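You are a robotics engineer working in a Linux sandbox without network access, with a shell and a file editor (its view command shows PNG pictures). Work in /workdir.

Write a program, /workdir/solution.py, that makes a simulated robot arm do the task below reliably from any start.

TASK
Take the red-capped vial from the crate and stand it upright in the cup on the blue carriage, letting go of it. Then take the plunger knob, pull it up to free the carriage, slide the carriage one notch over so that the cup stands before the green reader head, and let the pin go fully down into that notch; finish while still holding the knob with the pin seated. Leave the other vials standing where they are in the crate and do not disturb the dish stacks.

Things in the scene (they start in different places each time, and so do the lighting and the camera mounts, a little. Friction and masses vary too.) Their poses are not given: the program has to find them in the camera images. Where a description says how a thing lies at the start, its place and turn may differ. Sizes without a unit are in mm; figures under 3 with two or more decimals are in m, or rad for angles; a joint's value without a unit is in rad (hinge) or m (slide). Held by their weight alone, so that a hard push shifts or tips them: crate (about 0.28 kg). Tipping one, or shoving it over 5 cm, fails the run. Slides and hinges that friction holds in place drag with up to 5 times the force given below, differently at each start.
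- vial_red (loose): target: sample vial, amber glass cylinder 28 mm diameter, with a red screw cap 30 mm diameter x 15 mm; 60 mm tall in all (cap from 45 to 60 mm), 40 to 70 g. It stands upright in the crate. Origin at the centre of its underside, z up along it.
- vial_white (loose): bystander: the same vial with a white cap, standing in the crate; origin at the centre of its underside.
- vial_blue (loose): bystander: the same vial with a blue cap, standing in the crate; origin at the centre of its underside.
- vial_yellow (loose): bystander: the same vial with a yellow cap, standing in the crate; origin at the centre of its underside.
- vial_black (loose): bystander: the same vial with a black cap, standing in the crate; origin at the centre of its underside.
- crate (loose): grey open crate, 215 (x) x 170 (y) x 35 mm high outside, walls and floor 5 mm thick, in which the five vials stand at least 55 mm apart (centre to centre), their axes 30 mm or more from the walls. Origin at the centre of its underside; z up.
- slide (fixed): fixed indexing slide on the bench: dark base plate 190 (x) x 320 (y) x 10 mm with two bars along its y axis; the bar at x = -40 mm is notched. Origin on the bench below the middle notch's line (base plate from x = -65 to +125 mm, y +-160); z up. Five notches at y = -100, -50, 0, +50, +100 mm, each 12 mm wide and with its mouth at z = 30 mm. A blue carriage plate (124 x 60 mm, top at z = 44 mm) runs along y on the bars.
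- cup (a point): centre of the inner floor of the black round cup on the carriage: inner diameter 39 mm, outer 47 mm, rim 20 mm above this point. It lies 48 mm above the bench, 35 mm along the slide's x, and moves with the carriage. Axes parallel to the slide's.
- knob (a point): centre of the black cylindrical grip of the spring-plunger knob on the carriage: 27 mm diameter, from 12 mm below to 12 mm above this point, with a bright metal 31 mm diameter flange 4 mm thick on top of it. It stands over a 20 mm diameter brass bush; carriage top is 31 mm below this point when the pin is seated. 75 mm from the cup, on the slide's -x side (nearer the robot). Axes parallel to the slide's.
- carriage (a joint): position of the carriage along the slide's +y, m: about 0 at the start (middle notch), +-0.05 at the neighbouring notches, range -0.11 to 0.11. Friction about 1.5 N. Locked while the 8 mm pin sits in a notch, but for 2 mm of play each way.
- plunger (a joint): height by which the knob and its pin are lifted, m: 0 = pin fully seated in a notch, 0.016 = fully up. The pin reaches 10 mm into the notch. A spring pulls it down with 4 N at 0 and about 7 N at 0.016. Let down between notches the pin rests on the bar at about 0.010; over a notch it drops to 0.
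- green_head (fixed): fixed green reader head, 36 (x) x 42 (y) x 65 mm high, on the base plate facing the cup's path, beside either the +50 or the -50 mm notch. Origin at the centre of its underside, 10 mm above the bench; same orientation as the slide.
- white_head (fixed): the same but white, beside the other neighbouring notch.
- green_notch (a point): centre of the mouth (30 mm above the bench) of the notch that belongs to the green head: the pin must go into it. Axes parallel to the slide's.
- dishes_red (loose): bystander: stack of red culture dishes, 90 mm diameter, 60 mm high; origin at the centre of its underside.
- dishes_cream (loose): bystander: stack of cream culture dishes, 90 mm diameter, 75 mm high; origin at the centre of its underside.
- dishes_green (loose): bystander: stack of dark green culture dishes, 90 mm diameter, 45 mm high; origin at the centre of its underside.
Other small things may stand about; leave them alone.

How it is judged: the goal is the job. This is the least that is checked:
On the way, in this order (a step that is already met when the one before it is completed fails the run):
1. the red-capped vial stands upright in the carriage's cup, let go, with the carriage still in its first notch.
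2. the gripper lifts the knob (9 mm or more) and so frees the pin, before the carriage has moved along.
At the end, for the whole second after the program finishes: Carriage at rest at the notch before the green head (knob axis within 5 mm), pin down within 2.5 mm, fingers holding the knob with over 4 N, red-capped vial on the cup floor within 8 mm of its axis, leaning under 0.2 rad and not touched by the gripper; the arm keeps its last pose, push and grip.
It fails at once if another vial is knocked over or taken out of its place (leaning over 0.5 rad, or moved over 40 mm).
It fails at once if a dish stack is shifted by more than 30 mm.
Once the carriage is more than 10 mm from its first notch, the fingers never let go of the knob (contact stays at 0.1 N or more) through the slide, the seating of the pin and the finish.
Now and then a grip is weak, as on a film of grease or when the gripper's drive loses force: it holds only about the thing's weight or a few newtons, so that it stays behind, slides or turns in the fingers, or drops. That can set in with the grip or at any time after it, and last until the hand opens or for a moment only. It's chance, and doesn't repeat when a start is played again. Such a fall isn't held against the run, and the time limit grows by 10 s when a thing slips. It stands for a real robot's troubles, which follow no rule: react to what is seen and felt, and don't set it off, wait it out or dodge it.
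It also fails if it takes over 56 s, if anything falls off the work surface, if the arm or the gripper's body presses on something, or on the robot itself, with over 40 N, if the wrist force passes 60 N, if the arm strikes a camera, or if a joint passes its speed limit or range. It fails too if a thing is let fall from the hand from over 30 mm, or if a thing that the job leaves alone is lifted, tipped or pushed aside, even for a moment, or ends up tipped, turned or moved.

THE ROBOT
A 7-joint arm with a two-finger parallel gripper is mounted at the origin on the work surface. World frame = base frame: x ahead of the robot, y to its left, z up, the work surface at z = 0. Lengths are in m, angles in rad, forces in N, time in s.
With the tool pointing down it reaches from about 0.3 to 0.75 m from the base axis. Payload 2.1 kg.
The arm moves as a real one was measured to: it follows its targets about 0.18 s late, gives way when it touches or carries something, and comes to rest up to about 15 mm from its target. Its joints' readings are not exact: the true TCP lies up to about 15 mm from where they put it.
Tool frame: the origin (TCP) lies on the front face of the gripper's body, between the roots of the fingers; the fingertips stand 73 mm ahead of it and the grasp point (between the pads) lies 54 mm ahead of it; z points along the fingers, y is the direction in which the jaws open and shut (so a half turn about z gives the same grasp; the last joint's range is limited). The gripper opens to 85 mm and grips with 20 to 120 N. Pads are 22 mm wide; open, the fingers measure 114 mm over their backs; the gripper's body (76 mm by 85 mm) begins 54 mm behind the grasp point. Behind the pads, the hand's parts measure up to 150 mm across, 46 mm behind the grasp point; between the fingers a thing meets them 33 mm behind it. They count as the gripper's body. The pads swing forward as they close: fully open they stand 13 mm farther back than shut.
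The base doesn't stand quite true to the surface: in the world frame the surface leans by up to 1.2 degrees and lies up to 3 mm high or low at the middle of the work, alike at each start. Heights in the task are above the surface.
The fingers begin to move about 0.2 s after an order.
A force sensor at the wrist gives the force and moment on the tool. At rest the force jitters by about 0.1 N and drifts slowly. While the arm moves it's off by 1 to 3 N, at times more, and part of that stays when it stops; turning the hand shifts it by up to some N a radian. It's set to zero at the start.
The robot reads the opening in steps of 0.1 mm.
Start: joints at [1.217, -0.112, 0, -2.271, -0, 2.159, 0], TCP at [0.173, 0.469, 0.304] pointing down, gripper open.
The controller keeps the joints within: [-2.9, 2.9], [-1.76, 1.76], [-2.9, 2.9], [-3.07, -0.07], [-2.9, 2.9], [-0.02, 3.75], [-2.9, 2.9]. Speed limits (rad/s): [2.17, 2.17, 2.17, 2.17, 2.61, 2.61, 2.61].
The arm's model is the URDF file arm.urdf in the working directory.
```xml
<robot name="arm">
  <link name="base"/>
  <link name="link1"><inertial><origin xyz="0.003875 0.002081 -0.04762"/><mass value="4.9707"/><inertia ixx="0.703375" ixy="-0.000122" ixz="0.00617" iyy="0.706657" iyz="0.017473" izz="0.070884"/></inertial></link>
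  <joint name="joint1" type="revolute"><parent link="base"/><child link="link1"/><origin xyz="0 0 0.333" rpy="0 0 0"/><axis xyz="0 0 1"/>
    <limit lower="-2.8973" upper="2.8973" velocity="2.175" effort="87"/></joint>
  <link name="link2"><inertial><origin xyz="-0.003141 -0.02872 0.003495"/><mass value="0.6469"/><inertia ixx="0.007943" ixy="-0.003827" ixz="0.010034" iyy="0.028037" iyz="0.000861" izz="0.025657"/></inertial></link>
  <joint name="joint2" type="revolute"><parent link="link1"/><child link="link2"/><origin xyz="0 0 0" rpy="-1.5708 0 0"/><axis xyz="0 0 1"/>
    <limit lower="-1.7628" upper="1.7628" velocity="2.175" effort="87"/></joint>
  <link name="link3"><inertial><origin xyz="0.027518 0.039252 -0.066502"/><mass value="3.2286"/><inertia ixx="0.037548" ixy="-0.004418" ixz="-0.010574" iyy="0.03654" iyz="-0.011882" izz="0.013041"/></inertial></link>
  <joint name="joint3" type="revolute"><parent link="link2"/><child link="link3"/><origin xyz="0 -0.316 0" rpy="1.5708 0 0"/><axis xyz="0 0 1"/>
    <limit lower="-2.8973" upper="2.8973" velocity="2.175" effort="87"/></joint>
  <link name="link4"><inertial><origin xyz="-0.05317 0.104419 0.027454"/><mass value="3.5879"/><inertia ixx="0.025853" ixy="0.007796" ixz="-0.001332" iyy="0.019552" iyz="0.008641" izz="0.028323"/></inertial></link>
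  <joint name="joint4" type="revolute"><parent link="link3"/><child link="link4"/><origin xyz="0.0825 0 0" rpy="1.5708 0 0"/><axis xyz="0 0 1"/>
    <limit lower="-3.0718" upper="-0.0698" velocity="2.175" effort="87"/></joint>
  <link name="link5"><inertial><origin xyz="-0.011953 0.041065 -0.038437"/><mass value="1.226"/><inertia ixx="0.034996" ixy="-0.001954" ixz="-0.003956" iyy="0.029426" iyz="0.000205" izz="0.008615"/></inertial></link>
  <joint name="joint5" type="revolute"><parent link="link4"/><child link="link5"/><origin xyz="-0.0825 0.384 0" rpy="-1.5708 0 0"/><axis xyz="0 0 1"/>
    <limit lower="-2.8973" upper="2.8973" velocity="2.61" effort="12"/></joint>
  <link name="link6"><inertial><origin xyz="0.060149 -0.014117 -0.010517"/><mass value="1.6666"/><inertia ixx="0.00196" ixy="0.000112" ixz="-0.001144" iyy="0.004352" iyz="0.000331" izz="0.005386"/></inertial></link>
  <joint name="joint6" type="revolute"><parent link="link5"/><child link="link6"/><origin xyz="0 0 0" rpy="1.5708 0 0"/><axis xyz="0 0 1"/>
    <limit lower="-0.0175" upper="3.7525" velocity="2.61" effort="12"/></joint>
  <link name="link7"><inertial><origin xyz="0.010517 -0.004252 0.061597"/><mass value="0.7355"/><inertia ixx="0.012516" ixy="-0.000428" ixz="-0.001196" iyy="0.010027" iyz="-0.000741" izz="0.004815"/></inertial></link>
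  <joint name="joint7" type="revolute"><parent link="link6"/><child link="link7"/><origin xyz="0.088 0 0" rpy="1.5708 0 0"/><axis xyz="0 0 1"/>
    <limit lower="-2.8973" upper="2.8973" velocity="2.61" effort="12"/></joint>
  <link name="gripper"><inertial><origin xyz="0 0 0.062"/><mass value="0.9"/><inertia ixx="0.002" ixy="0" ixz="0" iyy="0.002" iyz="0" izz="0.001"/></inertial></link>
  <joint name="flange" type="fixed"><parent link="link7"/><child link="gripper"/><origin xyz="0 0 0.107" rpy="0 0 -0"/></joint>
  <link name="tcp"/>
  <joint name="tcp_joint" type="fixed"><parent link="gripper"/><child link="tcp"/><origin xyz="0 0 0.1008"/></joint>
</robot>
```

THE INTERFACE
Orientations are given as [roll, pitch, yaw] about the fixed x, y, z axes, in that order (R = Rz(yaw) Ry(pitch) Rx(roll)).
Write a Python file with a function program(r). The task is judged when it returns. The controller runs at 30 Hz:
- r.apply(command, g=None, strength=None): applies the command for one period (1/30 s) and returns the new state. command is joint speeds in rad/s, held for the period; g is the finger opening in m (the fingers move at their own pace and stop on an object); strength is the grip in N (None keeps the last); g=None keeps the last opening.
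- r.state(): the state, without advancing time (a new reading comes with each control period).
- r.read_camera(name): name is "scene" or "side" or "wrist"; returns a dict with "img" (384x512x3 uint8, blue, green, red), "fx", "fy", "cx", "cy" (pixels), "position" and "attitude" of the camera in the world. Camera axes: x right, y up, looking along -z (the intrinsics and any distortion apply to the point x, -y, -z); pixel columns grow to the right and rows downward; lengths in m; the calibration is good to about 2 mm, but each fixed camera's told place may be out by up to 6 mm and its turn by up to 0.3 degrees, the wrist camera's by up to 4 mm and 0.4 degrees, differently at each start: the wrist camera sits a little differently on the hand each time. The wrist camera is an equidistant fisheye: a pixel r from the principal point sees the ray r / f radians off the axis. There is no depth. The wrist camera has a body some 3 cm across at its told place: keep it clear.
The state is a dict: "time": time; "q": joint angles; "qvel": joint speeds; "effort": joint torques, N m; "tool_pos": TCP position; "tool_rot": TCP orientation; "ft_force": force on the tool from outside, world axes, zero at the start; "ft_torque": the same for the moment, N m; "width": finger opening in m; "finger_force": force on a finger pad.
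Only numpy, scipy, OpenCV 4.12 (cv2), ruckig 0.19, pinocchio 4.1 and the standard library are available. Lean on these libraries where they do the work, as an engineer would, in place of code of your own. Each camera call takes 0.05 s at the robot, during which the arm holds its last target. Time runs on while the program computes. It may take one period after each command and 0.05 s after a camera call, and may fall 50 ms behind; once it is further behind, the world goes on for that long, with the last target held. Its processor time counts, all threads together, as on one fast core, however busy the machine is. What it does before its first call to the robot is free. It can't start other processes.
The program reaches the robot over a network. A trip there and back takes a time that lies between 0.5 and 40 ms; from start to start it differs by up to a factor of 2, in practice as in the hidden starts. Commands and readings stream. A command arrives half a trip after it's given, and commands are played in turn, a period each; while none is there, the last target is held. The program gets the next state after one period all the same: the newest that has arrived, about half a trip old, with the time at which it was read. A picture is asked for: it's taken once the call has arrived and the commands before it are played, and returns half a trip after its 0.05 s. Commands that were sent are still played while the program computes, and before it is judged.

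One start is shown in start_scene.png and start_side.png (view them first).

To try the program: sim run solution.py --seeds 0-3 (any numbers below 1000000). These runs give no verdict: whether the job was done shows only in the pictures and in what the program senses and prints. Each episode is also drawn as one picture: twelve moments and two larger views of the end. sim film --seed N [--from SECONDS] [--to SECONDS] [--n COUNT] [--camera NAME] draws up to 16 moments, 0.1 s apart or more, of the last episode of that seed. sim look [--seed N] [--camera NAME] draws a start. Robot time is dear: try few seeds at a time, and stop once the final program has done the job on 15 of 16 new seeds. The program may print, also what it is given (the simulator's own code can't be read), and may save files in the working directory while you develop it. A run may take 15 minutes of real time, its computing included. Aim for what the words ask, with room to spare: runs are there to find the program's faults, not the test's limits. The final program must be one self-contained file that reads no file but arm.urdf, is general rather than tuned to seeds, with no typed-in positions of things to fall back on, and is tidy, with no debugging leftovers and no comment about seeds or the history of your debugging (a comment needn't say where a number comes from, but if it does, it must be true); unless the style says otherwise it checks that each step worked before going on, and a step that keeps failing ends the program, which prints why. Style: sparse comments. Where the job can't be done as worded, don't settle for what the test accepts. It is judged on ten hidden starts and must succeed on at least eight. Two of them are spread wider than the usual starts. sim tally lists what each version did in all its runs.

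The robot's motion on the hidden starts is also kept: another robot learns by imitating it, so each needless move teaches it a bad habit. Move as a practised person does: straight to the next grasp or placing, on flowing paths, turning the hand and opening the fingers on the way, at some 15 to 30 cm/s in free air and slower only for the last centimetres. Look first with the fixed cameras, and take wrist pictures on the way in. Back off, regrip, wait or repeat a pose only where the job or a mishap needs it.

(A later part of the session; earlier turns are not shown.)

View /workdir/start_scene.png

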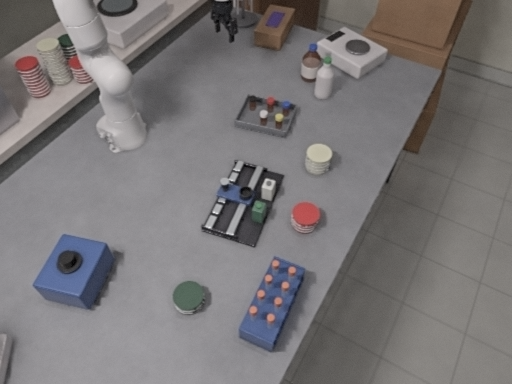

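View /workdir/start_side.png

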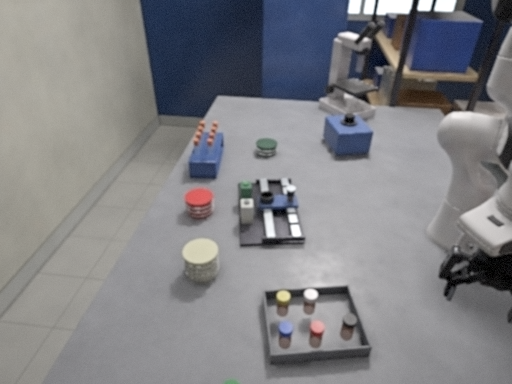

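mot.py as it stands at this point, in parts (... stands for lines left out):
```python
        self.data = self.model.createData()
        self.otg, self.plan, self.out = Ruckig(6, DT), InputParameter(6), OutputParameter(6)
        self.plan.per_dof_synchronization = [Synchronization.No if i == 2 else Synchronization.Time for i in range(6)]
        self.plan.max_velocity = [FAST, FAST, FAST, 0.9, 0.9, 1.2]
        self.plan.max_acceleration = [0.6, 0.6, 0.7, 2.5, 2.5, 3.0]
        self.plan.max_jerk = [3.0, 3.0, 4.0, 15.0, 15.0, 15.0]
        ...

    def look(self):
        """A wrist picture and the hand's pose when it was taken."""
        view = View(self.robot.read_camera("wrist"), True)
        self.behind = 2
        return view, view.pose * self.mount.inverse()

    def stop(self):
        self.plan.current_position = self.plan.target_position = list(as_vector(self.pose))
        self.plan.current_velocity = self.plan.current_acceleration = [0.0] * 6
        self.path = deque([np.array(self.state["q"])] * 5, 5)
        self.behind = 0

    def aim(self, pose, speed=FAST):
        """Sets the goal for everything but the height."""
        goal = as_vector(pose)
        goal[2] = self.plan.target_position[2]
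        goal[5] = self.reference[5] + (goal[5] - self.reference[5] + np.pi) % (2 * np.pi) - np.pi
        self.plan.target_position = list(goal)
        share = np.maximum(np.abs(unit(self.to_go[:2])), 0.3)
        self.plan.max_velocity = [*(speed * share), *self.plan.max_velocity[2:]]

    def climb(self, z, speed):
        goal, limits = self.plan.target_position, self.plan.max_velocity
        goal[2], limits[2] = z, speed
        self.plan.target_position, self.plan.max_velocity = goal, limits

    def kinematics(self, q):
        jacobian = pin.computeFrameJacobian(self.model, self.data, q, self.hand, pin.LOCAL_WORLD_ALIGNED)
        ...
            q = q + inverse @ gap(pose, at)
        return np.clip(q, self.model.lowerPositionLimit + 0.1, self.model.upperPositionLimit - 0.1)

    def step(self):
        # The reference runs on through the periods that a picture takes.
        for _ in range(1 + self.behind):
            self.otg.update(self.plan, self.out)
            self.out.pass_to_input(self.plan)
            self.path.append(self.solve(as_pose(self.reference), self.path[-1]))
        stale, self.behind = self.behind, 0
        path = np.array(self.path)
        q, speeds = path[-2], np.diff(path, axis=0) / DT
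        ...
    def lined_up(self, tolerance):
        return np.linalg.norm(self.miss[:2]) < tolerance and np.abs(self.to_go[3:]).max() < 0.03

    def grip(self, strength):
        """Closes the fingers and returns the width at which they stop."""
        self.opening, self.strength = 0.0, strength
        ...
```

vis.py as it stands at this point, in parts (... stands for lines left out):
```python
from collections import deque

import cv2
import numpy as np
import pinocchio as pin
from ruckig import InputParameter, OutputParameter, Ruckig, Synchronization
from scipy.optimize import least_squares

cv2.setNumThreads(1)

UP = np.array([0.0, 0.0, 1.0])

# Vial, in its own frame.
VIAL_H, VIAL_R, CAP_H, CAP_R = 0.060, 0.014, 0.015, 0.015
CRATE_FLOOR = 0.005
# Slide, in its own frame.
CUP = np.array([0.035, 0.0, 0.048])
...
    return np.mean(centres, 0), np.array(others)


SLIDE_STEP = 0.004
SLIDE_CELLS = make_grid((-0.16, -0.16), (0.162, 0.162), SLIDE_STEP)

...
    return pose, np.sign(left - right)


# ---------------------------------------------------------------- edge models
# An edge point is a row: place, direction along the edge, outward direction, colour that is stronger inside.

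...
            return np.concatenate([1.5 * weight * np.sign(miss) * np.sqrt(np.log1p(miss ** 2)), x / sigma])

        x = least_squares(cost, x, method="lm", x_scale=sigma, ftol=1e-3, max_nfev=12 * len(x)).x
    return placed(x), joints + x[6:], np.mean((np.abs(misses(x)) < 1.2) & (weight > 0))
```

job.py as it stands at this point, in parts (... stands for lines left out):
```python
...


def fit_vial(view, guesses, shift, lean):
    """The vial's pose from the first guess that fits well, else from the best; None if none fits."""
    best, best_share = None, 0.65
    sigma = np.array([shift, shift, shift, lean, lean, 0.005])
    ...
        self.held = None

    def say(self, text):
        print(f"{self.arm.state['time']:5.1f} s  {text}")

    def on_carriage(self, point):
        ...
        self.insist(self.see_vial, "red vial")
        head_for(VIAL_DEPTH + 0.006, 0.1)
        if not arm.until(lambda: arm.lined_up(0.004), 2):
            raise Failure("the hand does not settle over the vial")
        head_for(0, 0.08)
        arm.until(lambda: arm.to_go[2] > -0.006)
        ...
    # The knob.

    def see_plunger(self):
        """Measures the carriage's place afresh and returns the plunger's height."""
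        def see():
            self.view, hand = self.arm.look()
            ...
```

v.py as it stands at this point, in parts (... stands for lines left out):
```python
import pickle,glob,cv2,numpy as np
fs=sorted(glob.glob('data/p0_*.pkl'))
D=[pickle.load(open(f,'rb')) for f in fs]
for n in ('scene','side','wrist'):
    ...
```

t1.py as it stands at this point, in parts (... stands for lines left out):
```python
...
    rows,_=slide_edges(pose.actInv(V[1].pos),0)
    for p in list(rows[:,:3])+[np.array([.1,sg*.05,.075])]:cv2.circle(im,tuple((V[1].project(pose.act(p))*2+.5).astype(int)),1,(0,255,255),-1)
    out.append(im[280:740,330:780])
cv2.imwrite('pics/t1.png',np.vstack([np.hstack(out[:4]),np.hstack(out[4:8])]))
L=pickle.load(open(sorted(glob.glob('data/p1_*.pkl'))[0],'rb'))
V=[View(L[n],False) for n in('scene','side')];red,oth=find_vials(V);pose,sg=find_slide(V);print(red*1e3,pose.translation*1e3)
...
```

```bash
cd /workdir; python3 - <<'E'
s=open('mot.py').read()
s=s.replace('''        view = View(self.robot.read_camera("wrist"), True)
        self.behind = 2
''','''        self.skip = 1
        self.step()
        view = View(self.robot.read_camera("wrist"), True)
        self.skip = 1
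''').replace("self.behind = 0","self.skip = 0")
s=s.replace('''        # The reference runs on through the periods that a picture takes.
        for _ in range(1 + self.behind):
''','''        # A picture holds the target for two periods: the reference skips one before it and one after.
        for _ in range(1 + self.skip):
            self.plan.max_velocity = list(np.maximum(self.limits, np.abs(self.plan.current_velocity) - 0.008))
''').replace("stale, self.behind = self.behind, 0","stale, self.skip = self.skip, 0")
s=s.replace("self.plan.max_velocity = [FAST, FAST, FAST, 0.9, 0.9, 1.2]","self.limits = np.array([FAST, FAST, FAST, 0.7, 0.7, 1.2])")
s=s.replace("        goal[5] = self.reference[5] + (goal[5] - self.reference[5] + np.pi) % (2 * np.pi) - np.pi\n","")
s=s.replace('''        share = np.maximum(np.abs(unit(self.to_go[:2])), 0.3)
        self.plan.max_velocity = [*(speed * share), *self.plan.max_velocity[2:]]
''','''        self.limits[:2] = speed * np.maximum(np.abs(unit(self.to_go[:2])), 0.3)
''')
s=s.replace('''        goal, limits = self.plan.target_position, self.plan.max_velocity
        goal[2], limits[2] = z, speed
        self.plan.target_position, self.plan.max_velocity = goal, limits
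''','''        goal = self.plan.target_position
        goal[2], self.limits[2] = z, speed
        self.plan.target_position = goal

    def brake(self):
        speed = np.array(self.plan.current_velocity)
        self.plan.target_position = list(self.reference + speed * (0.1 + np.abs(speed) / self.plan.max_acceleration / 2))
''')
s=s.replace('''    def step(self):''','''    def effort_to(self, pose):
        """Joint travel needed to reach a pose from here, or infinity if the arm cannot follow the way."""
        q, travel = self.path[-1], 0.0
        for x in np.linspace(self.reference, as_vector(pose), 12)[1:]:
            after = self.solve(as_pose(x), q)
            jump = np.abs(after - q).max()
            if jump > 0.45 or np.abs(gap(as_pose(x), self.kinematics(after)[0])).max() > 0.003:
                return np.inf
            q, travel = after, travel + jump
        return travel if self.data.oMi[5].translation[2] > 0.18 else np.inf

    def step(self):''')
s=s.replace('''    def grip(self''','''    def lower(self, z, slow_for=0.0):
        """Goes down to z, slowly for the last stretch; stops and returns True on touching something."""
        start = self.force[2]

        def reached(left, push):
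            return self.to_go[2] > -left or self.force[2] - start > push

        self.climb(z, 0.08)
        self.until(lambda: reached(slow_for + 0.006, 7))
        push = 7
        if slow_for:
            self.climb(z, SLOW)
            self.until(lambda: reached(slow_for - 0.004, push))
            push = 3.2
            self.until(lambda: reached(0.0002, push))
        touched = self.force[2] - start > push
        if touched:
            self.stop()
        return touched

    def grip(self''')
open('mot.py','w').write(s)

s=open('vis.py').read()
s=s.replace("from scipy.optimize import least_squares\n","from scipy.optimize import least_squares\nfrom scipy.spatial import cKDTree\n")
s=s.replace('''    return placed(x), joints + x[6:], np.mean((np.abs(misses(x)) < 1.2) & (weight > 0))''','''    inside, outside = np.einsum("nkc,nc->kn", view.sample(edge[:, None] + normal[:, None] * [[-2.5], [2.5]]), rows[:, 9:])
    return placed(x), joints + x[6:], np.mean((np.abs(misses(x)) < 1.2) & (weight > 0) & (inside > outside + 2))''')
s=s.replace('''# ---------------------------------------------------------------- edge models''','''def find_crate(views, vials):
    """The rectangle of strongest edges that has all the vials well inside it."""
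    step = 0.004
    centre = vials.mean(0)
    grid = make_grid(centre - 0.22, centre + 0.22, step)
    lights = [view.plan(grid, CRATE_H)["light"] for view in views]
    edges = sum(np.minimum(np.hypot(*np.gradient(light)), 0.12) for light in lights).astype(np.float32)
    cells = make_grid((-0.14, -0.14), (0.142, 0.142), step)
    places = grid[len(cells) // 2:-(len(cells) // 2), len(cells) // 2:-(len(cells) // 2)]
    found = []
    for yaw in np.arange(0, np.pi, 0.05):
        axes = turn(yaw)[:2, :2]
        out = np.max(np.abs(cells @ axes) - CRATE_HALF, 2)
        score = cv2.matchTemplate(edges, contrast(np.abs(out + 0.002) < 0.005, (out > 0.012) & (out < 0.02)), cv2.TM_CCORR)
        inside = np.all(np.abs((vials - places[:, :, None]) @ axes) < CRATE_HALF - 0.02, (2, 3))
        found.append((*peak(score * inside, places), yaw))
    place, _, yaw = max(found, key=lambda f: f[1])
    return pin.SE3(turn(yaw), np.append(place, 0))


def coloured_things(views):
    """Points that both fixed cameras see in the same colour: dish stacks, racks and the like."""
    grid = make_grid(*WORK_AREA, 0.008)
    points = []
    for z in np.arange(0.04, 0.13, 0.015):
        a, b = (view.plan(grid, z) for view in views)
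        solid = np.max([np.minimum(a[c], b[c]) for c in ("red", "green", "blue", "yellow")], 0) > 0.3
        solid = cv2.morphologyEx(solid.astype(np.uint8), cv2.MORPH_OPEN, np.ones((6, 6), np.uint8)) > 0
        points += [np.insert(grid[solid], 2, height, 1) for height in np.arange(z, 0, -0.015)]
    return np.vstack(points)


# ---------------------------------------------------------------- edge models''')
s=s.replace("CRATE_FLOOR = 0.005","CRATE_FLOOR, CRATE_H, CRATE_HALF = 0.005, 0.035, np.array([0.1075, 0.085])")
open('vis.py','w').write(s)
E
cat > job.py <<'E'
# ---------------------------------------------------------------- the vial's pose and the room round it

VIAL_DEPTH, KNOB_DEPTH = 0.023, 0.031
VIAL_OPENING, KNOB_OPENING = 0.054, 0.060
FINGER_ROW, LAST_ROW = 232, 378


def fit_vial(view, guesses, shift, lean, enough=0.7):
    """The vial's pose from the first guess that fits well, else from the best; None if none fits."""
    best, best_share = None, 0.5
    sigma = np.array([shift, shift, shift, lean, lean, 0.005])
    for guess in guesses:
        pose, _, share = fit_edges(view, vial_edges, guess, np.zeros(0), sigma, (7, 3, 2, 1.5), LAST_ROW, 2)
        dbg('vial', pose.act(UP*.05) * 1e3, pose.rotation[:,2]*1e3, round(share,2))
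        if share > best_share:
            best, best_share = pose, share
        if share > enough:
            break
    return best


def find_cap(view, near, z, reach):
    """Where a cap-sized red patch lies on the level plane at z, or None."""
    step = max(0.002, reach / 80)
    grid = make_grid(near[:2] - reach, near[:2] + reach, step)
    red = view.plan(grid, z)["red"]
    uv = view.project(np.insert(grid, 2, z, 2))
    red *= np.all((uv > 0) & (uv < view.img.shape[1::-1]), 2)
    place, strength = peak(spot(red, step, 0.010, (0.026, 0.038)), grid)
    if strength < 0.4:
        return None
    weight = red ** 4 * (np.linalg.norm(grid - place, axis=2) < 0.024)
    return np.append(np.tensordot(weight, grid, 2) / weight.sum(), z)


def fit_fallen_vial(view, cap, bench):
    """Tries standing and lying poses whose cap is on the line of sight through the given point."""
    def posed(rotation, height):
        centre = view.pos + (cap - view.pos) * (bench + height - view.pos[2]) / (cap[2] - view.pos[2])
        return pin.SE3(rotation, centre - rotation[:, 2] * (VIAL_H - CAP_H / 2))

    def amber(pose):
        body = np.array([pose.act(UP * z) for z in (0.004, 0.012, 0.02, 0.028)])
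        return np.minimum(view.sample(view.project(body)[None]) @ RED, 20).sum()

    lying = [posed(turn(yaw) @ pin.exp3(np.array([0, np.pi / 2, 0])), CAP_R + 0.004) for yaw in np.arange(0, 6.28, 0.13)]
    scores = np.array([amber(pose) for pose in lying])
    best = lying[np.argmax(scores + np.roll(scores, 1) + np.roll(scores, -1) + np.roll(scores, 2) + np.roll(scores, -2))]
    guesses = [posed(np.eye(3), VIAL_H - CAP_H / 2 + floor) for floor in (CRATE_FLOOR, CUP[2])]
    guesses += [posed(turn(yaw) @ best.rotation, CAP_R + floor) for yaw in (0, -0.2, 0.2) for floor in (0.003, 0.025)]
    return fit_vial(view, guesses, 0.01, 0.05, enough=1.0)


def block(low, high, spacing=0.008):
    axes = [np.linspace(a, b, int((b - a) / spacing) + 2) for a, b in zip(low, high)]
    return np.stack(np.meshgrid(*axes), -1).reshape(-1, 3)


def moved(pose, points):
    return points @ pose.rotation.T + pose.translation


def post(place, radius, height):
    return np.vstack([rim(np.append(place, z), radius, GREY)[::2, :3] for z in np.arange(height, 0, -0.008)])


def hand_points():
    half = VIAL_OPENING / 2
    side = np.vstack([block((-0.011, half, 0.003), (0.011, half + 0.015, 0.04)),
                      block((-0.019, half - 0.01, 0.045), (0.019, half + 0.032, 0.08), 0.015)])
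    return np.vstack([side, side * (1, -1, 1), block((-0.038, -0.043, 0.073), (0.038, 0.043, 0.17), 0.02),
                      block((-0.092, -0.035, 0.125), (-0.056, 0.0, 0.16), 0.02),
                      block((-0.05, -0.05, 0.18), (0.05, 0.05, 0.3), 0.03)])


def slide_points():
    bars = [block((x - BAR_HALF, -BAR_END, 0), (x + BAR_HALF, BAR_END, BAR_Z)) for x in (KNOB_TOP[0], CUP[0])]
    ends = [block((-0.065, y - 0.005, 0), (0.06, y + 0.005, BAR_Z)) for y in (-BAR_END, BAR_END)]
    heads = [block((HEAD_X - 0.018, y - 0.021, 0), (HEAD_X + 0.018, y + 0.021, 0.081)) for y in (-PITCH, PITCH)]
    plate = block((PLATE_X[0], -PLATE_HALF, BAR_Z), (PLATE_X[1], PLATE_HALF, PLATE_Z))
    return np.vstack([*bars, *ends, *heads, plate, post(KNOB_TOP[:2], FLANGE_R, KNOB_TOP[2]), post(CUP[:2], 0.0235, 0.068)])


def crate_points():
    points = block((*-CRATE_HALF, 0), (*CRATE_HALF, CRATE_H), 0.005)
    return points[np.max(np.abs(points[:, :2]) - CRATE_HALF, 1) > -0.006]


HAND_POINTS = hand_points()


def is_standing(vial):
    return vial.rotation[2, 2] > 0.85


def grasp_standing(vial, yaw):
    return vial * pin.SE3(turn(yaw - heading(vial.rotation)), UP * (VIAL_H - VIAL_DEPTH))


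def grasp_lying(vial, lean, flip):
    """The hand leans over the cap's end, so that it leans the other way once the vial is upright."""
    axis = vial.rotation[:, 2]
    rotation = turn(np.arctan2(axis[1], axis[0])) @ pin.exp3(np.array([0, lean, 0])) @ turn(flip)
    depth = (CAP_R - 0.003 - 0.011 * np.sin(lean)) / np.cos(lean)
    return pin.SE3(rotation, vial.act(UP * (VIAL_H - CAP_H)) - depth * rotation[:, 2])


# ---------------------------------------------------------------- the job

LIFT = 0.016
TRAVEL_Z, LOOK_Z = 0.125, 0.17
WEAK_GRIP = 12.0
TRIES = 4


class Mishap(Exception):
    pass


class Job:
    def __init__(self, robot):
        self.arm = Arm(robot)
        self.first_views = self.fixed_views()
        red, others = find_vials(self.first_views)
        self.slide, self.side = find_slide(self.first_views)
        self.vial = offset([*red, CRATE_FLOOR])
        self.vials = np.vstack([red, red + others])
        self.obstacles = cKDTree(np.vstack([post(place, CAP_R, CRATE_FLOOR + VIAL_H) for place in self.vials[1:]]))
        self.home = None
        self.carriage, self.slide_seen = 0.0, False
        self.held, self.eye_bias = None, 0.0
        self.view = self.seated = self.unloaded = self.knob_in_hand = None
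        self.flange_zero = 0.0

    def run(self):
        self.load_vial()
        self.free_pin_and_slide()
        self.seat_pin()

    def say(self, text):
        print(f"{self.arm.state['time']:5.1f} s  {text}")

    def fixed_views(self):
        return [View(self.arm.robot.read_camera(name), False) for name in ("scene", "side")]

    def on_carriage(self, point):
        return self.slide * offset(point + [0, self.carriage, 0])

    def insist(self, see):
        for _ in range(3):
            if see():
                return True
            self.arm.pause(0.1)
        return False

    def see_slide(self, view, close=False):
        guess = self.slide
        if not self.slide_seen:
            place = guess.translation[:2]
            guess, _ = match_slide([view], place - 0.04, place + 0.04, heading(guess.rotation) + np.array([-0.05, 0, 0.05]))
        lean = 0.002 if close else 0.03
        sigma = np.array([0.01, 0.01, 0.015, lean, lean, 0.05, 0.003])
        pose, joints, share = fit_edges(view, slide_edges, guess, np.array([self.carriage]), sigma, (8, 4, 2), FINGER_ROW)
        dbg('slide', as_vector(pose) * 1e3, joints * 1e3, round(share,2))
        if share > 0.6:
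            self.slide, self.carriage, self.slide_seen = pose, joints[0], True
        return share > 0.6

    # The vial.

    def load_vial(self):
        for _ in range(TRIES + 1):
            try:
                self.pick_vial()
                self.lift_vial()
                self.place_vial()
            except Mishap as mishap:
                self.say(mishap)
                self.arm.watch = None
                self.find_vial_again()
            if self.in_cup():
                self.say("vial stands in the cup")
                return
        raise Failure("the vial could not be stood in the cup")

    def in_cup(self):
        local = self.on_carriage(CUP).actInv(self.vial)
        dbg('in cup', as_vector(local)*1e3)
        return np.all(np.abs(local.translation) < (0.009, 0.009, 0.011)) and local.rotation[2, 2] > 0.985

    def see_vial(self, lean=0.015):
        view, _ = self.arm.look()
        expected = self.vial.act(UP * (VIAL_H - CAP_H / 2))
        cap = find_cap(view, expected, expected[2], 0.05)
        if cap is None:
            return False
        guess = offset(cap - expected) * self.vial
        pose = fit_vial(view, [guess, self.vial], 0.01, lean)
        self.vial = guess if pose is None else pose
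        return pose is not None

    def see_held(self, view, hand):
        """Updates the vial's pose in the hand and returns how far it has slid."""
        guesses = [hand * offset(-UP * slip) * self.held for slip in (0, 0.008, 0.016)]
        pose = fit_vial(view, guesses, 0.004, 0.03)
        if pose is None:
            return 0.0
        before, self.held = self.held, hand.actInv(pose)
        dbg('held', as_vector(self.held) * 1e3)
        self.eye_bias = np.clip(self.held.act(UP * (VIAL_H - CAP_H / 2))[1], -0.004, 0.004)
        return before.translation[2] - self.held.translation[2]

    def room(self, pose):
        points = moved(pose, HAND_POINTS)
        return min(0.02, self.obstacles.query(points[points[:, 2] < 0.15], distance_upper_bound=0.02)[0].min())

    def choose_grasp(self):
        """Returns the hand's pose as a function of the vial's."""
        if is_standing(self.vial):
            handy = heading(self.slide.rotation if self.home is None else self.arm.pose.rotation)
            yaw = max(np.clip(handy, -1.2, 1.2) + np.arange(-1.2, 1.6, 0.1),
                      key=lambda y: self.room(grasp_standing(self.vial, y)) - 0.004 * abs(y - handy))
            return partial(grasp_standing, yaw=yaw)

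        def merit(grasp):
            pose = grasp(self.vial)
            effort = self.arm.effort_to(offset(UP * 0.05) * pose) + self.arm.effort_to(pose)
            dbg(grasp.keywords, self.room(pose), effort)
            return min(self.room(pose), 0.01) + 0.012 * grasp.keywords["lean"] - 0.0004 * effort

        best = max((partial(grasp_lying, lean=lean, flip=flip) for lean in (0.8, 0.6, 0.4, 0.25) for flip in (0, np.pi)), key=merit)
        if not np.isfinite(merit(best)):
            raise Failure("the fallen vial lies out of reach")
        return best

    def pick_vial(self):
        arm = self.arm
        arm.opening = VIAL_OPENING
        grasp, standing = self.choose_grasp(), is_standing(self.vial)

        def head_for(clearance, speed):
            pose = grasp(self.vial)
            arm.aim(pose)
            arm.climb(pose.translation[2] + clearance, speed)

        away = gap(grasp(self.vial), arm.pose)
        if np.linalg.norm(away[:2]) > 0.006 or np.linalg.norm(away[3:]) > 0.15:
            if arm.reference[2] < TRAVEL_Z - 0.02:
                arm.climb(TRAVEL_Z, 0.2)
                arm.until(lambda: arm.to_go[2] < 0.03)
            head_for(max(0.085, TRAVEL_Z - grasp(self.vial).translation[2]), 0.055)
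            arm.until(lambda: np.linalg.norm(arm.to_go[:2]) < 0.03 and np.abs(arm.to_go[3:]).max() < 0.15)
            self.see_vial(lean=0.004)
            head_for(0.045, 0.12)
            arm.until(lambda: arm.to_go[2] > -0.035 and np.linalg.norm(arm.to_go[:2]) < 0.005)
            if not self.insist(self.see_vial):
                raise Mishap("the vial is not where it was seen")
        head_for(min(0.03, arm.reference[2] - grasp(self.vial).translation[2]), 0.1)
        if not arm.until(lambda: arm.lined_up(0.004), 2):
            raise Mishap("the hand does not settle over the vial")
        if self.home is None:
            self.home = self.vial.translation.copy()

        z = grasp(self.vial).translation[2]
        if standing:
            blocked = arm.lower(z)
        else:
            # The fingertips feel for the surface, then leave room to swing forward.
            arm.lower(z - 0.006, 0.025)
            blocked = arm.reference[2] > z + 0.01
            arm.climb(arm.reference[2] + 0.005, SLOW)
        if blocked:
            raise Mishap("the fingers met something on the way down")
        width = arm.grip(40)
        dbg('grip', width, arm.miss * 1e3)
        if not 0.024 < width < 0.034:
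            raise Mishap("the fingers did not close on the vial")
        self.held = arm.pose.actInv(self.vial)
        if standing:
            self.held = self.held * pin.SE3(turn(-heading(self.held.rotation)), np.zeros(3))
        dbg('held', as_vector(self.held) * 1e3)

    def check_held(self):
        if self.arm.state["width"] < 0.022:
            raise Mishap("the vial slipped out of the fingers")

    def lift_vial(self):
        arm = self.arm
        arm.watch = self.check_held
        start = arm.reference[2]

        def weak():
            return arm.state["finger_force"] < WEAK_GRIP

        arm.climb(start + 0.105, 0.2)
        arm.until(lambda: weak() or arm.reference[2] > start + 0.035)
        if weak() or self.see_held(*arm.look()) > 0.011:
            arm.lower(start, 0.015)
            raise Mishap("weak grip: the vial is set down again")
        arm.until(lambda: arm.reference[2] > start + (0.055 if is_standing(self.vial) else 0.095))

    def choose_turn(self):
        """The vial's turn in the cup, which sets the side from which a leaning hand comes."""
        if self.held.rotation[2, 2] > 0.95:
            return turn(0)

        def merit(yaw):
            pose = self.on_carriage(CUP) * pin.SE3(turn(yaw), np.zeros(3)) * self.held.inverse()
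            room = min(self.room(pose), 0.012)
            return room - 0.002 * self.arm.effort_to(offset(UP * 0.03) * pose) if room > 0.005 else -np.inf

        yaw = max(np.arange(0, 6.28, np.pi / 12), key=merit)
        if not np.isfinite(merit(yaw)):
            raise Failure("the cup cannot be reached with this grasp")
        return turn(yaw)

    def place_vial(self):
        arm = self.arm
        twist = pin.SE3(self.choose_turn(), np.zeros(3))

        def goal():
            return self.on_carriage(CUP) * twist * self.held.inverse()

        def head_for(clearance, speed):
            arm.aim(goal())
            arm.climb(goal().translation[2] + clearance, speed)

        def nearly(distance, angle):
            arm.until(lambda: np.linalg.norm(arm.to_go[:2]) < distance and np.abs(arm.to_go[3:]).max() < angle)

        def see_both():
            view, hand = arm.look()
            self.see_held(view, hand)
            return self.see_slide(view)

        head_for(0.068, 0.2)
        nearly(0.10, 0.3)
        self.see_slide(arm.look()[0])
        head_for(0.062, 0.06)
        nearly(0.03, 0.1)
        for _ in range(TRIES):
            head_for(0.035, 0.07)
            nearly(0.004, 0.03)
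            if not self.insist(see_both):
                raise Failure("the wrist camera cannot find the slide")
            head_for(0.026, 0.07)
            if not arm.until(lambda: arm.lined_up(0.0025), 2):
                continue
            floor = goal().translation[2]
            arm.lower(floor - 0.009, 0.02)
            dbg('touch', (arm.pose.translation - goal().translation) * 1e3)
            if arm.reference[2] < floor + 0.011:
                break
            self.say("the vial met something above the cup's floor")
            arm.climb(floor + 0.035, 0.1)
            arm.until(lambda: arm.to_go[2] < 0.005)
        else:
            raise Failure("the vial does not go into the cup")

        arm.watch = None
        self.vial = arm.pose * self.held
        if not arm.release(KNOB_OPENING):
            raise Failure("the fingers do not open")
        view, _ = arm.look()
        self.see_slide(view)
        seen = find_cap(view, self.vial.translation, self.vial.act(UP * VIAL_H)[2], 0.05) is not None
        pose = fit_vial(view, [self.vial, self.on_carriage(CUP)], 0.004, 0.02) if seen else None
        if pose is not None:
            self.vial = pose
        if pose is None or not self.in_cup():
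            raise Mishap("the vial is not seen standing in the cup")

    def map_obstacles(self):
        shift = np.zeros(3) if self.home is None else self.home - [*self.vials[0], CRATE_FLOOR]
        near_crate = [post(place, CAP_R, CRATE_FLOOR + VIAL_H) for place in self.vials[1:]]
        near_crate += [moved(find_crate(self.first_views, self.vials), crate_points()), coloured_things(self.first_views)]
        self.obstacles = cKDTree(np.vstack([np.vstack(near_crate) + shift, moved(self.slide, slide_points())]))

    def find_vial_again(self):
        arm = self.arm
        arm.brake()
        arm.release(VIAL_OPENING)
        last = self.vial
        if is_standing(last) and np.linalg.norm((last.translation - arm.pose.translation)[:2]) < 0.02:
            if self.see_vial() and np.abs(gap(self.vial, last)[:3]).max() < 0.015:
                return
        arm.climb(LOOK_Z, 0.2)
        arm.until(lambda: arm.reference[2] > TRAVEL_Z)
        bench = 0.0 if self.home is None else self.home[2] - CRATE_FLOOR
        level = turn(np.clip(heading(arm.pose.rotation), -1.2, 1.2))

        def look_at(point):
            arm.aim(pin.SE3(level, point + 0.03 * level[:, 0]))
            arm.until(lambda: np.abs(arm.to_go).max() < 0.004)

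        look_at(arm.reference[:3])
        self.map_obstacles()
        before = None
        for _ in range(12):
            view, _ = arm.look()
            cap = find_cap(view, view.pos, bench + 0.025, 0.25)
            dbg('cap', cap)
            if cap is None:
                cap = find_fallen_cap(self.fixed_views())
                dbg('fixed cap', cap)
                if cap is None:
                    look_at(arm.reference[:3] - 0.1 * unit(arm.reference[:3] * (1, 1, 0)) * (arm.reference[0] > 0.4))
                    continue
            elif np.linalg.norm(cap[:2] - view.pos[:2] - 0.03 * level[:2, 0]) < 0.08:
                at_rest = before is not None and np.linalg.norm(cap - before) < 0.002
                pose = fit_fallen_vial(view, cap, bench) if at_rest else None
                if pose is not None:
                    self.vial = pose
                    self.say(f"vial found {'standing' if is_standing(pose) else 'lying'}")
                    return
                if not at_rest:
                    before = cap
                    arm.pause(0.25)
                    continue
                level = level @ turn(-0.6 * np.sign(heading(level) + 1e-3))
            if not 0.28 < np.linalg.norm(cap[:2]) < 0.8:
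                raise Failure("the fallen vial lies out of reach")
            look_at(cap)
        raise Failure("the vial cannot be found again")

    # The knob.

    @property
    def rise(self):
        return self.slide.rotation[:, 2] @ (self.arm.pose.translation - self.seated.translation)

    @property
    def notch_error(self):
        return self.side * PITCH - self.carriage

    def see_plunger(self):
        """Measures the carriage's place afresh and returns the plunger's height."""
        def see():
            self.view, hand = self.arm.look()
            self.carriage = self.slide.actInv(hand.act(self.knob_in_hand))[1]
            return self.see_slide(self.view, close=True)

        if not self.insist(see):
            raise Failure("the wrist camera cannot find the slide")
        h = flange_height(self.view, self.on_carriage(KNOB_TOP)) - self.flange_zero
        dbg('plunger', h*1e3, self.rise*1e3, self.arm.force - self.unloaded, self.arm.state['finger_force'])
        return h

    def take_knob(self):
        arm = self.arm

        def grasp():
            return self.on_carriage(KNOB_TOP - [0, self.eye_bias, KNOB_DEPTH])

        # From the cup the open fingers slide straight back off the vial and round the knob.
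        away = grasp().actInv(arm.pose)
        if abs(away.translation[1]) > 0.008 or np.linalg.norm(pin.log3(away.rotation)) > 0.15 or away.translation[2] > 0.045:
            arm.opening = KNOB_OPENING
            arm.climb(self.slide.translation[2] + 0.145, 0.15)
            arm.until(lambda: arm.to_go[2] < 0.02)
            arm.aim(grasp())
            arm.until(lambda: np.abs(arm.to_go).max() < 0.02)
            if not self.insist(lambda: self.see_slide(arm.look()[0])):
                raise Failure("the wrist camera cannot find the slide")
            arm.aim(grasp())
            arm.climb(grasp().translation[2] + KNOB_DEPTH + 0.008, 0.12)
            arm.until(lambda: arm.lined_up(0.004), 2)
            arm.lower(grasp().translation[2])
        else:
            arm.aim(grasp())
            arm.climb(grasp().translation[2], 0.045)
        if not arm.until(lambda: np.linalg.norm(arm.miss) < 0.005, 3):
            return False
        arm.opening = 0.0
        arm.pause(0.1)
        self.unloaded = arm.force
        width = arm.grip(60)
        dbg('grip', width, arm.miss * 1e3, arm.force - self.unloaded)
        arm.stop()
        self.seated = arm.pose
        self.knob_in_hand = arm.pose.actInv(self.on_carriage(KNOB_TOP).translation)
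        self.flange_zero = 0.0
        self.flange_zero = self.see_plunger()
        return 0.023 < width < 0.034

    def bear_spring(self):
        pull = self.unloaded[2] - self.arm.force[2]
        self.arm.load = UP * np.clip(pull + 3, 0, 4 + 3 * np.clip(self.rise / LIFT, 0, 1))

    def lift_knob(self):
        arm = self.arm
        arm.watch = self.bear_spring
        arm.climb(arm.reference[2] - self.rise + LIFT + 0.002, 0.05)
        arm.until(lambda: self.rise > LIFT - 0.003, 1.5)
        return self.see_plunger() > 0.011 and arm.state["finger_force"] > WEAK_GRIP

    def slide_carriage(self):
        arm = self.arm
        axis = self.slide.rotation[:, 1] * np.sign(self.notch_error)
        goal = arm.pose.translation + axis * abs(self.notch_error)
        drag = 0.0

        def resistance():
            return axis @ (self.unloaded - arm.force)

        def bear_loads():
            nonlocal drag
            drag += 0.3 * (np.clip(resistance(), 0, 8) - drag)
            self.bear_spring()
            arm.load = arm.load + drag * axis

        arm.watch = bear_loads
        arm.climb(arm.plan.target_position[2] + (goal - arm.pose.translation)[2], 0.02)
        arm.aim(pin.SE3(self.seated.rotation, goal), 0.07)
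        arm.until(lambda: axis @ arm.miss < 0.0007 or resistance() > 18, 2.5)
        if resistance() > 18:
            arm.stop()
        arm.watch = self.bear_spring
        self.see_plunger()

    def lower_knob(self):
        arm = self.arm
        arm.watch, arm.load = None, UP * 2
        arm.climb(arm.reference[2] - self.rise - 0.006, 0.04)
        arm.until(lambda: arm.force[2] - self.unloaded[2] > 2 or arm.to_go[2] > -0.0002, 2)
        arm.stop()
        arm.trim[:], arm.load = 0, -UP * 4
        arm.pause(0.25)

    def free_pin_and_slide(self):
        arm = self.arm
        for _ in range(TRIES):
            if self.take_knob():
                if self.lift_knob():
                    self.slide_carriage()
                    if abs(self.carriage) > 0.007:
                        return
                self.lower_knob()
            self.say("the pin did not come free: taking the knob again")
            arm.load = np.zeros(3)
            arm.release(0.048)
        raise Failure("the pin cannot be freed")

    def seat_pin(self):
        for _ in range(TRIES):
            if abs(self.notch_error) > 0.0017:
                self.slide_carriage()
            self.lower_knob()
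            height = self.see_plunger()
            if height < 0.005 and abs(self.notch_error) < 0.004:
                break
            self.say("the pin is not in the notch yet")
            self.lift_knob()
        else:
            raise Failure("the pin does not go into the notch")
        if not self.arm.until(lambda: self.arm.state["finger_force"] > 5, 1.0):
            raise Failure("the pin is seated, but the grip on the knob has gone weak")
        self.say(f"pin seated, carriage {1000 * self.carriage:+.1f} mm from the middle notch, "
                 f"knob held with {self.arm.state['finger_force']:.0f} N")


def program(r):
    try:
        Job(r).run()
    except Failure as failure:
        print(f"Stopped: {failure}")
E
python3 - <<'E'
s=open('/workdir/vis.py').read()
s=s.replace("from collections import deque\n","from collections import deque\nfrom functools import partial\n")
s=s.replace('''SLIDE_STEP = 0.004''','''def find_fallen_cap(views):
    """A cap-sized red patch low over the bench in either fixed camera, best in both; or None."""
    step, z = 0.004, 0.025
    grid = make_grid(*WORK_AREA, step)
    a, b = (np.maximum(spot(view.plan(grid, z)["red"], step, 0.010, (0.028, 0.04)), 0) for view in views)
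    place, strength = peak(a + b + 2 * np.sqrt(spread(a, step, 0.02) * spread(b, step, 0.02)), grid)
    return np.append(place, z) if strength > 0.45 else None


SLIDE_STEP = 0.004''')
open('/workdir/vis.py','w').write(s)
E
cat > t4.py <<'E'
exec(open('vis.py').read()+open('mot.py').read()+open('job.py').read())
import pickle,glob,time
D=[pickle.load(open(f,'rb')) for f in sorted(glob.glob('data/p0_*.pkl'))]
out=[]
for d in D:
    V=[View(d[n],False) for n in('scene','side')]
    red,oth=find_vials(V);t=time.process_time();c=find_crate(V,np.vstack([red,red+oth]));t1=time.process_time();P=coloured_things(V);print(t1-t,time.process_time()-t1,len(P),red,find_fallen_cap(V))
    im=cv2.resize(d['scene']['img'],None,fx=2,fy=2);C=moved(c,crate_points())
    for u in V[0].project(C[C[:,2]>.034]):cv2.circle(im,tuple((u*2+.5).astype(int)),0,(0,255,255),-1)
    for u in V[0].project(P):cv2.circle(im,tuple((u*2+.5).astype(int)),0,(255,0,255),-1)
    out.append(im[100:740,300:780])
cv2.imwrite('pics/t1.png',np.vstack([np.hstack(out[:4]),np.hstack(out[4:8])]))
E
python3 t4.py; python3 sur.py "[(.8,1.5,.12,8)]"; cat vis.py mot.py job.py foot.py > dev.py; sim run dev.py --seeds 2-4
```

View /workdir/pics/t1.png

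```text
0.11356200299999997 0.028139950999999996 12118 [0.5435 0.3155] [0.54  0.314 0.025]
0.10741427899999989 0.026293375999999924 11748 [0.5135 0.221 ] [0.512 0.222 0.025]
0.09603538499999997 0.028331495999999845 12556 [0.6335 0.2315] [0.636 0.23  0.025]
0.1052461469999999 0.026771828999999858 11634 [0.4805 0.2825] [0.476 0.282 0.025]
0.10181523099999978 0.027260486000000306 12812 [0.5195 0.3245] [0.52  0.322 0.025]
0.10383958300000007 0.02765177699999999 10525 [0.4565 0.3215] [0.46  0.314 0.025]
0.10343021100000005 0.024336345000000037 10445 [0.5885 0.26  ] [0.584 0.266 0.025]
0.097426864 0.02862429699999991 12741 [0.5525 0.2705] [0.556 0.266 0.025]
(0.8, 1.5, 0.12, 8) [1.7 1.2 1.  4.5] [4.5 3.2 2.2 7.5] [0.8 1.9 0.8]
seed 2: ran (16.13 s, 0.07 s of it while the program computed)
  peaks (forces smoothed over 0.04 s; joint_speed as a share of its limit): {'wrist_N': 21.35, 'joint_speed': 0.32}
  printed:
       2.48 vial [646.  221.4  53.6] [-16.5  17.6 999.7] 0.94
       3.01 vial [644.4 221.2  51.4] [ -8.3  24.6 999.7] 0.95
       4.38 grip 0.028665 [ 0.2  1.  -1.1]
       4.38 held [ -0.7   0.9 -38.1   1.8   2.5   0. ]
       4.84 vial [644.7 225.3  83.5] [ -7.8  20.1 999.8] 0.94
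       4.84 held [ -2.4   2.1 -35.8  -0.8   2.9  -0. ]
       6.71 slide [ 433.1 -223.9    5.1  -20.6    6.5 -230.2] [-0.4] 0.76
       7.35 vial [ 473.9 -224.5  154.6] [ 15.7  11.  999.8] 0.93
       7.35 held [ -2.6   2.2 -35.7   0.3   6.7  -0. ]
       7.35 slide [ 430.1 -223.5    3.4  -23.3    2.5 -230.5] [-0.3] 0.93
       8.65 touch [ 0.7  1.8 -1.7]
       9.05 slide [ 430.6 -222.     4.2  -20.3   -6.5 -229.2] [-0.2] 0.94
       9.05 vial [ 466.7 -228.2  101.4] [  0.1  22.3 999.8] 0.95
       9.05 in cup [ 2.1  0.3 -1.  -1.5  1.5 -0.6]
       9.05 in cup [ 2.1  0.3 -1.  -1.5  1.5 -0.6]
      9.1 s  vial stands in the cup
       10.52 grip 0.02835 [-0.8 -1.6  0.1] [ 2.2  0.8 -1.2]
       10.55 slide [ 431.1 -219.2    4.5  -18.7   -6.6 -228. ] [-1.3] 0.91
       10.55 plunger -1.4999999999999944 0.00015888188622972352 [ 2.   0.7 -1. ] 59.41567897796631
       11.15 slide [ 431.1 -219.4    4.5  -17.7   -6.5 -227.7] [-1.2] 0.91
       11.15 plunger 15.500000000000014 15.156431236836603 [ 1.2 -1.5 -8. ] 59.50046002864838
       13.75 slide [ 429.9 -219.8    4.2  -17.2   -6.1 -227. ] [-49.] 0.91
       13.75 plunger 16.000000000000014 16.33824404182334 [  5.4   0.6 -20.8] 60.473560094833374
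       14.76 slide [ 429.8 -219.3    4.1  -15.8   -6.3 -226.8] [-49.8] 1.0
       14.76 plunger 0.0 -0.15739303264834925 [-2.  -1.8  4.1] 61.64912939071655
     14.8 s  pin seated, carriage -49.8 mm from the middle notch, knob held with 62 N
    log 7750
seed 3: ran (18.28 s, 0.08 s of it while the program computed)
  peaks (forces smoothed over 0.04 s; joint_speed as a share of its limit): {'wrist_N': 34.02, 'joint_speed': 0.29}
  printed:
       2.12 vial [529.6 322.3  51.8] [ -7.6  13.6 999.9] 0.87
       2.58 vial [527.6 322.6  52.3] [ -8.2  20.6 999.8] 0.97
       3.75 grip 0.028560000000000002 [ 0.1  0.8 -1.1]
       3.75 held [  0.1   0.9 -38.1   1.7   0.2  -0. ]
       4.22 vial [526.5 325.4  85.3] [-12.1  18.8 999.8] 0.85
       4.22 held [ -1.    1.8 -36.6  -1.1  -2.7  -0. ]
       6.39 slide [ 426.3 -230.3    6.9  -28.7   11.9   65.2] [-0.7] 0.82
       6.92 vial [ 464.7 -218.3  158.3] [ 13.5  17.1 999.8] 0.8
       6.92 held [ -1.3   1.8 -36.5  -1.2  -0.9  -0. ]
       6.92 slide [ 423.  -230.6    6.2  -32.6    6.7   66.1] [-1.1] 0.95
       8.22 touch [ 0.2  1.8 -2.5]
       8.62 slide [ 423.1 -228.8    6.4  -32.     4.7   67.9] [-1.2] 0.99
       8.62 vial [ 460.  -224.8  103. ] [ 12.5  38.8 999.2] 0.89
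       8.62 in cup [ 1.1 -0.6 -1.2 -5.9 10.5 -1.5]
       8.62 in cup [ 1.1 -0.6 -1.2 -5.9 10.5 -1.5]
      8.6 s  vial stands in the cup
       10.07 grip 0.02835 [ 0.3 -2.3 -0. ] [ 2.8  2.7 -3.1]
       10.10 slide [ 423.2 -225.8    5.9  -29.     4.3   67.9] [-1.9] 1.0
       10.10 plunger -1.4999999999999944 -0.02365957052396044 [ 1.6  0.4 -1.8] 59.47848379611969
       10.70 slide [ 423.4 -226.2    5.7  -26.1    4.1   69.7] [-1.8] 1.0
       10.70 plunger 15.500000000000014 15.321173707169672 [ 1.8 -1.  -7.8] 59.50474441051483
       13.30 slide [ 422.  -227.2    5.5  -24.1    4.2   69.7] [-47.2] 1.0
       13.30 plunger 16.500000000000014 16.264001240900985 [  4.1   7.5 -21.3] 60.54633557796478
       15.90 slide [ 422.1 -227.2    5.4  -22.5    4.2   69.7] [-48.3] 1.0
       15.90 plunger 16.500000000000014 16.56518318281395 [ 10.    7.7 -32.2] 61.17340385913849
       16.91 slide [ 421.7 -226.3    5.5  -22.2    4.1   70.7] [-48.5] 1.0
       16.91 plunger 0.0 -0.22133852461273495 [ 0.5 -0.   0.3] 62.95134902000427
     16.9 s  pin seated, carriage -48.5 mm from the middle notch, knob held with 63 N
    log 6038
seed 4: ran (14.23 s, 0.07 s of it while the program computed)
  peaks (forces smoothed over 0.04 s; joint_speed as a share of its limit): {'wrist_N': 21.15, 'joint_speed': 0.27}
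  printed:
       2.09 vial [473.3 319.8  44.6] [-11.1   7.9 999.9] 0.84
       2.66 vial [469.8 319.6  47.9] [-14.5   6.9 999.9] 0.85
       3.96 grip 0.028665 [-1.2  0.1 -1.1]
       3.96 held [ -1.3  -0.1 -38.1   0.7   2.7  -0. ]
       4.42 vial [469.6 322.8  77.5] [ -5.5  14.  999.9] 0.84
       4.42 held [ -2.3   1.1 -38.2 -11.6   9.4  -0. ]
       6.22 slide [ 531.  -124.5    2.6  -25.   -20.8 -231.3] [-0.9] 0.92
       6.96 vial [ 556.  -128.3  147.6] [ -8.8  22.6 999.7] 0.87
       6.96 held [ -2.7   1.  -37.3 -11.3   6.2   0. ]
       6.96 slide [ 526.9 -126.     0.6  -24.4   -7.2 -231.5] [-1.6] 0.95
       8.29 touch [ 1.9  0.5 -2.3]
       8.69 slide [ 527.  -125.     1.1  -25.6  -13.6 -229.6] [-1.6] 0.97
       8.69 vial [ 562.9 -132.5   97.2] [ -4.1  27.3 999.6] 0.93
       8.69 in cup [ 2.8 -0.  -2.4 -0.1  3.4 -2.3]
       8.69 in cup [ 2.8 -0.  -2.4 -0.1  3.4 -2.3]
      8.7 s  vial stands in the cup
       10.19 grip 0.028455 [-1.8 -3.5 -0.5] [ 2.8  2.9 -1.8]
       10.22 slide [ 527.8 -121.5    1.4  -25.   -13.9 -231.4] [-1.4] 0.91
       10.22 plunger -0.999999999999994 -0.0017138346416550538 [ 2.8  2.5 -2. ] 60.18736481666565
       10.82 slide [ 528.  -121.7    1.2  -25.6  -14.2 -230.7] [-1.7] 1.0
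       10.82 plunger 15.500000000000014 14.97252479920825 [ 0.7 -0.1 -7.5] 59.93808925151825
       11.86 slide [ 526.7 -121.7    0.2  -22.3  -14.3 -230. ] [-50.2] 1.0
       11.86 plunger 16.500000000000014 15.920094391012572 [  7.3   1.3 -19.3] 60.436161160469055
       12.86 slide [ 526.8 -121.    -0.2  -19.5  -14.6 -229.6] [-50.4] 0.94
       12.86 plunger 0.5000000000000004 -0.5395451016800124 [-2.8 -0.9  6.1] 61.57644867897034
     12.9 s  pin seated, carriage -50.4 mm from the middle notch, knob held with 62 N
    log 2725
seed 2 drawn, picture: /workdir/pics/film_18_2.png
seed 3 drawn, picture: /workdir/pics/film_18_3.png
seed 4 drawn, picture: /workdir/pics/film_18_4.png
3 run
```

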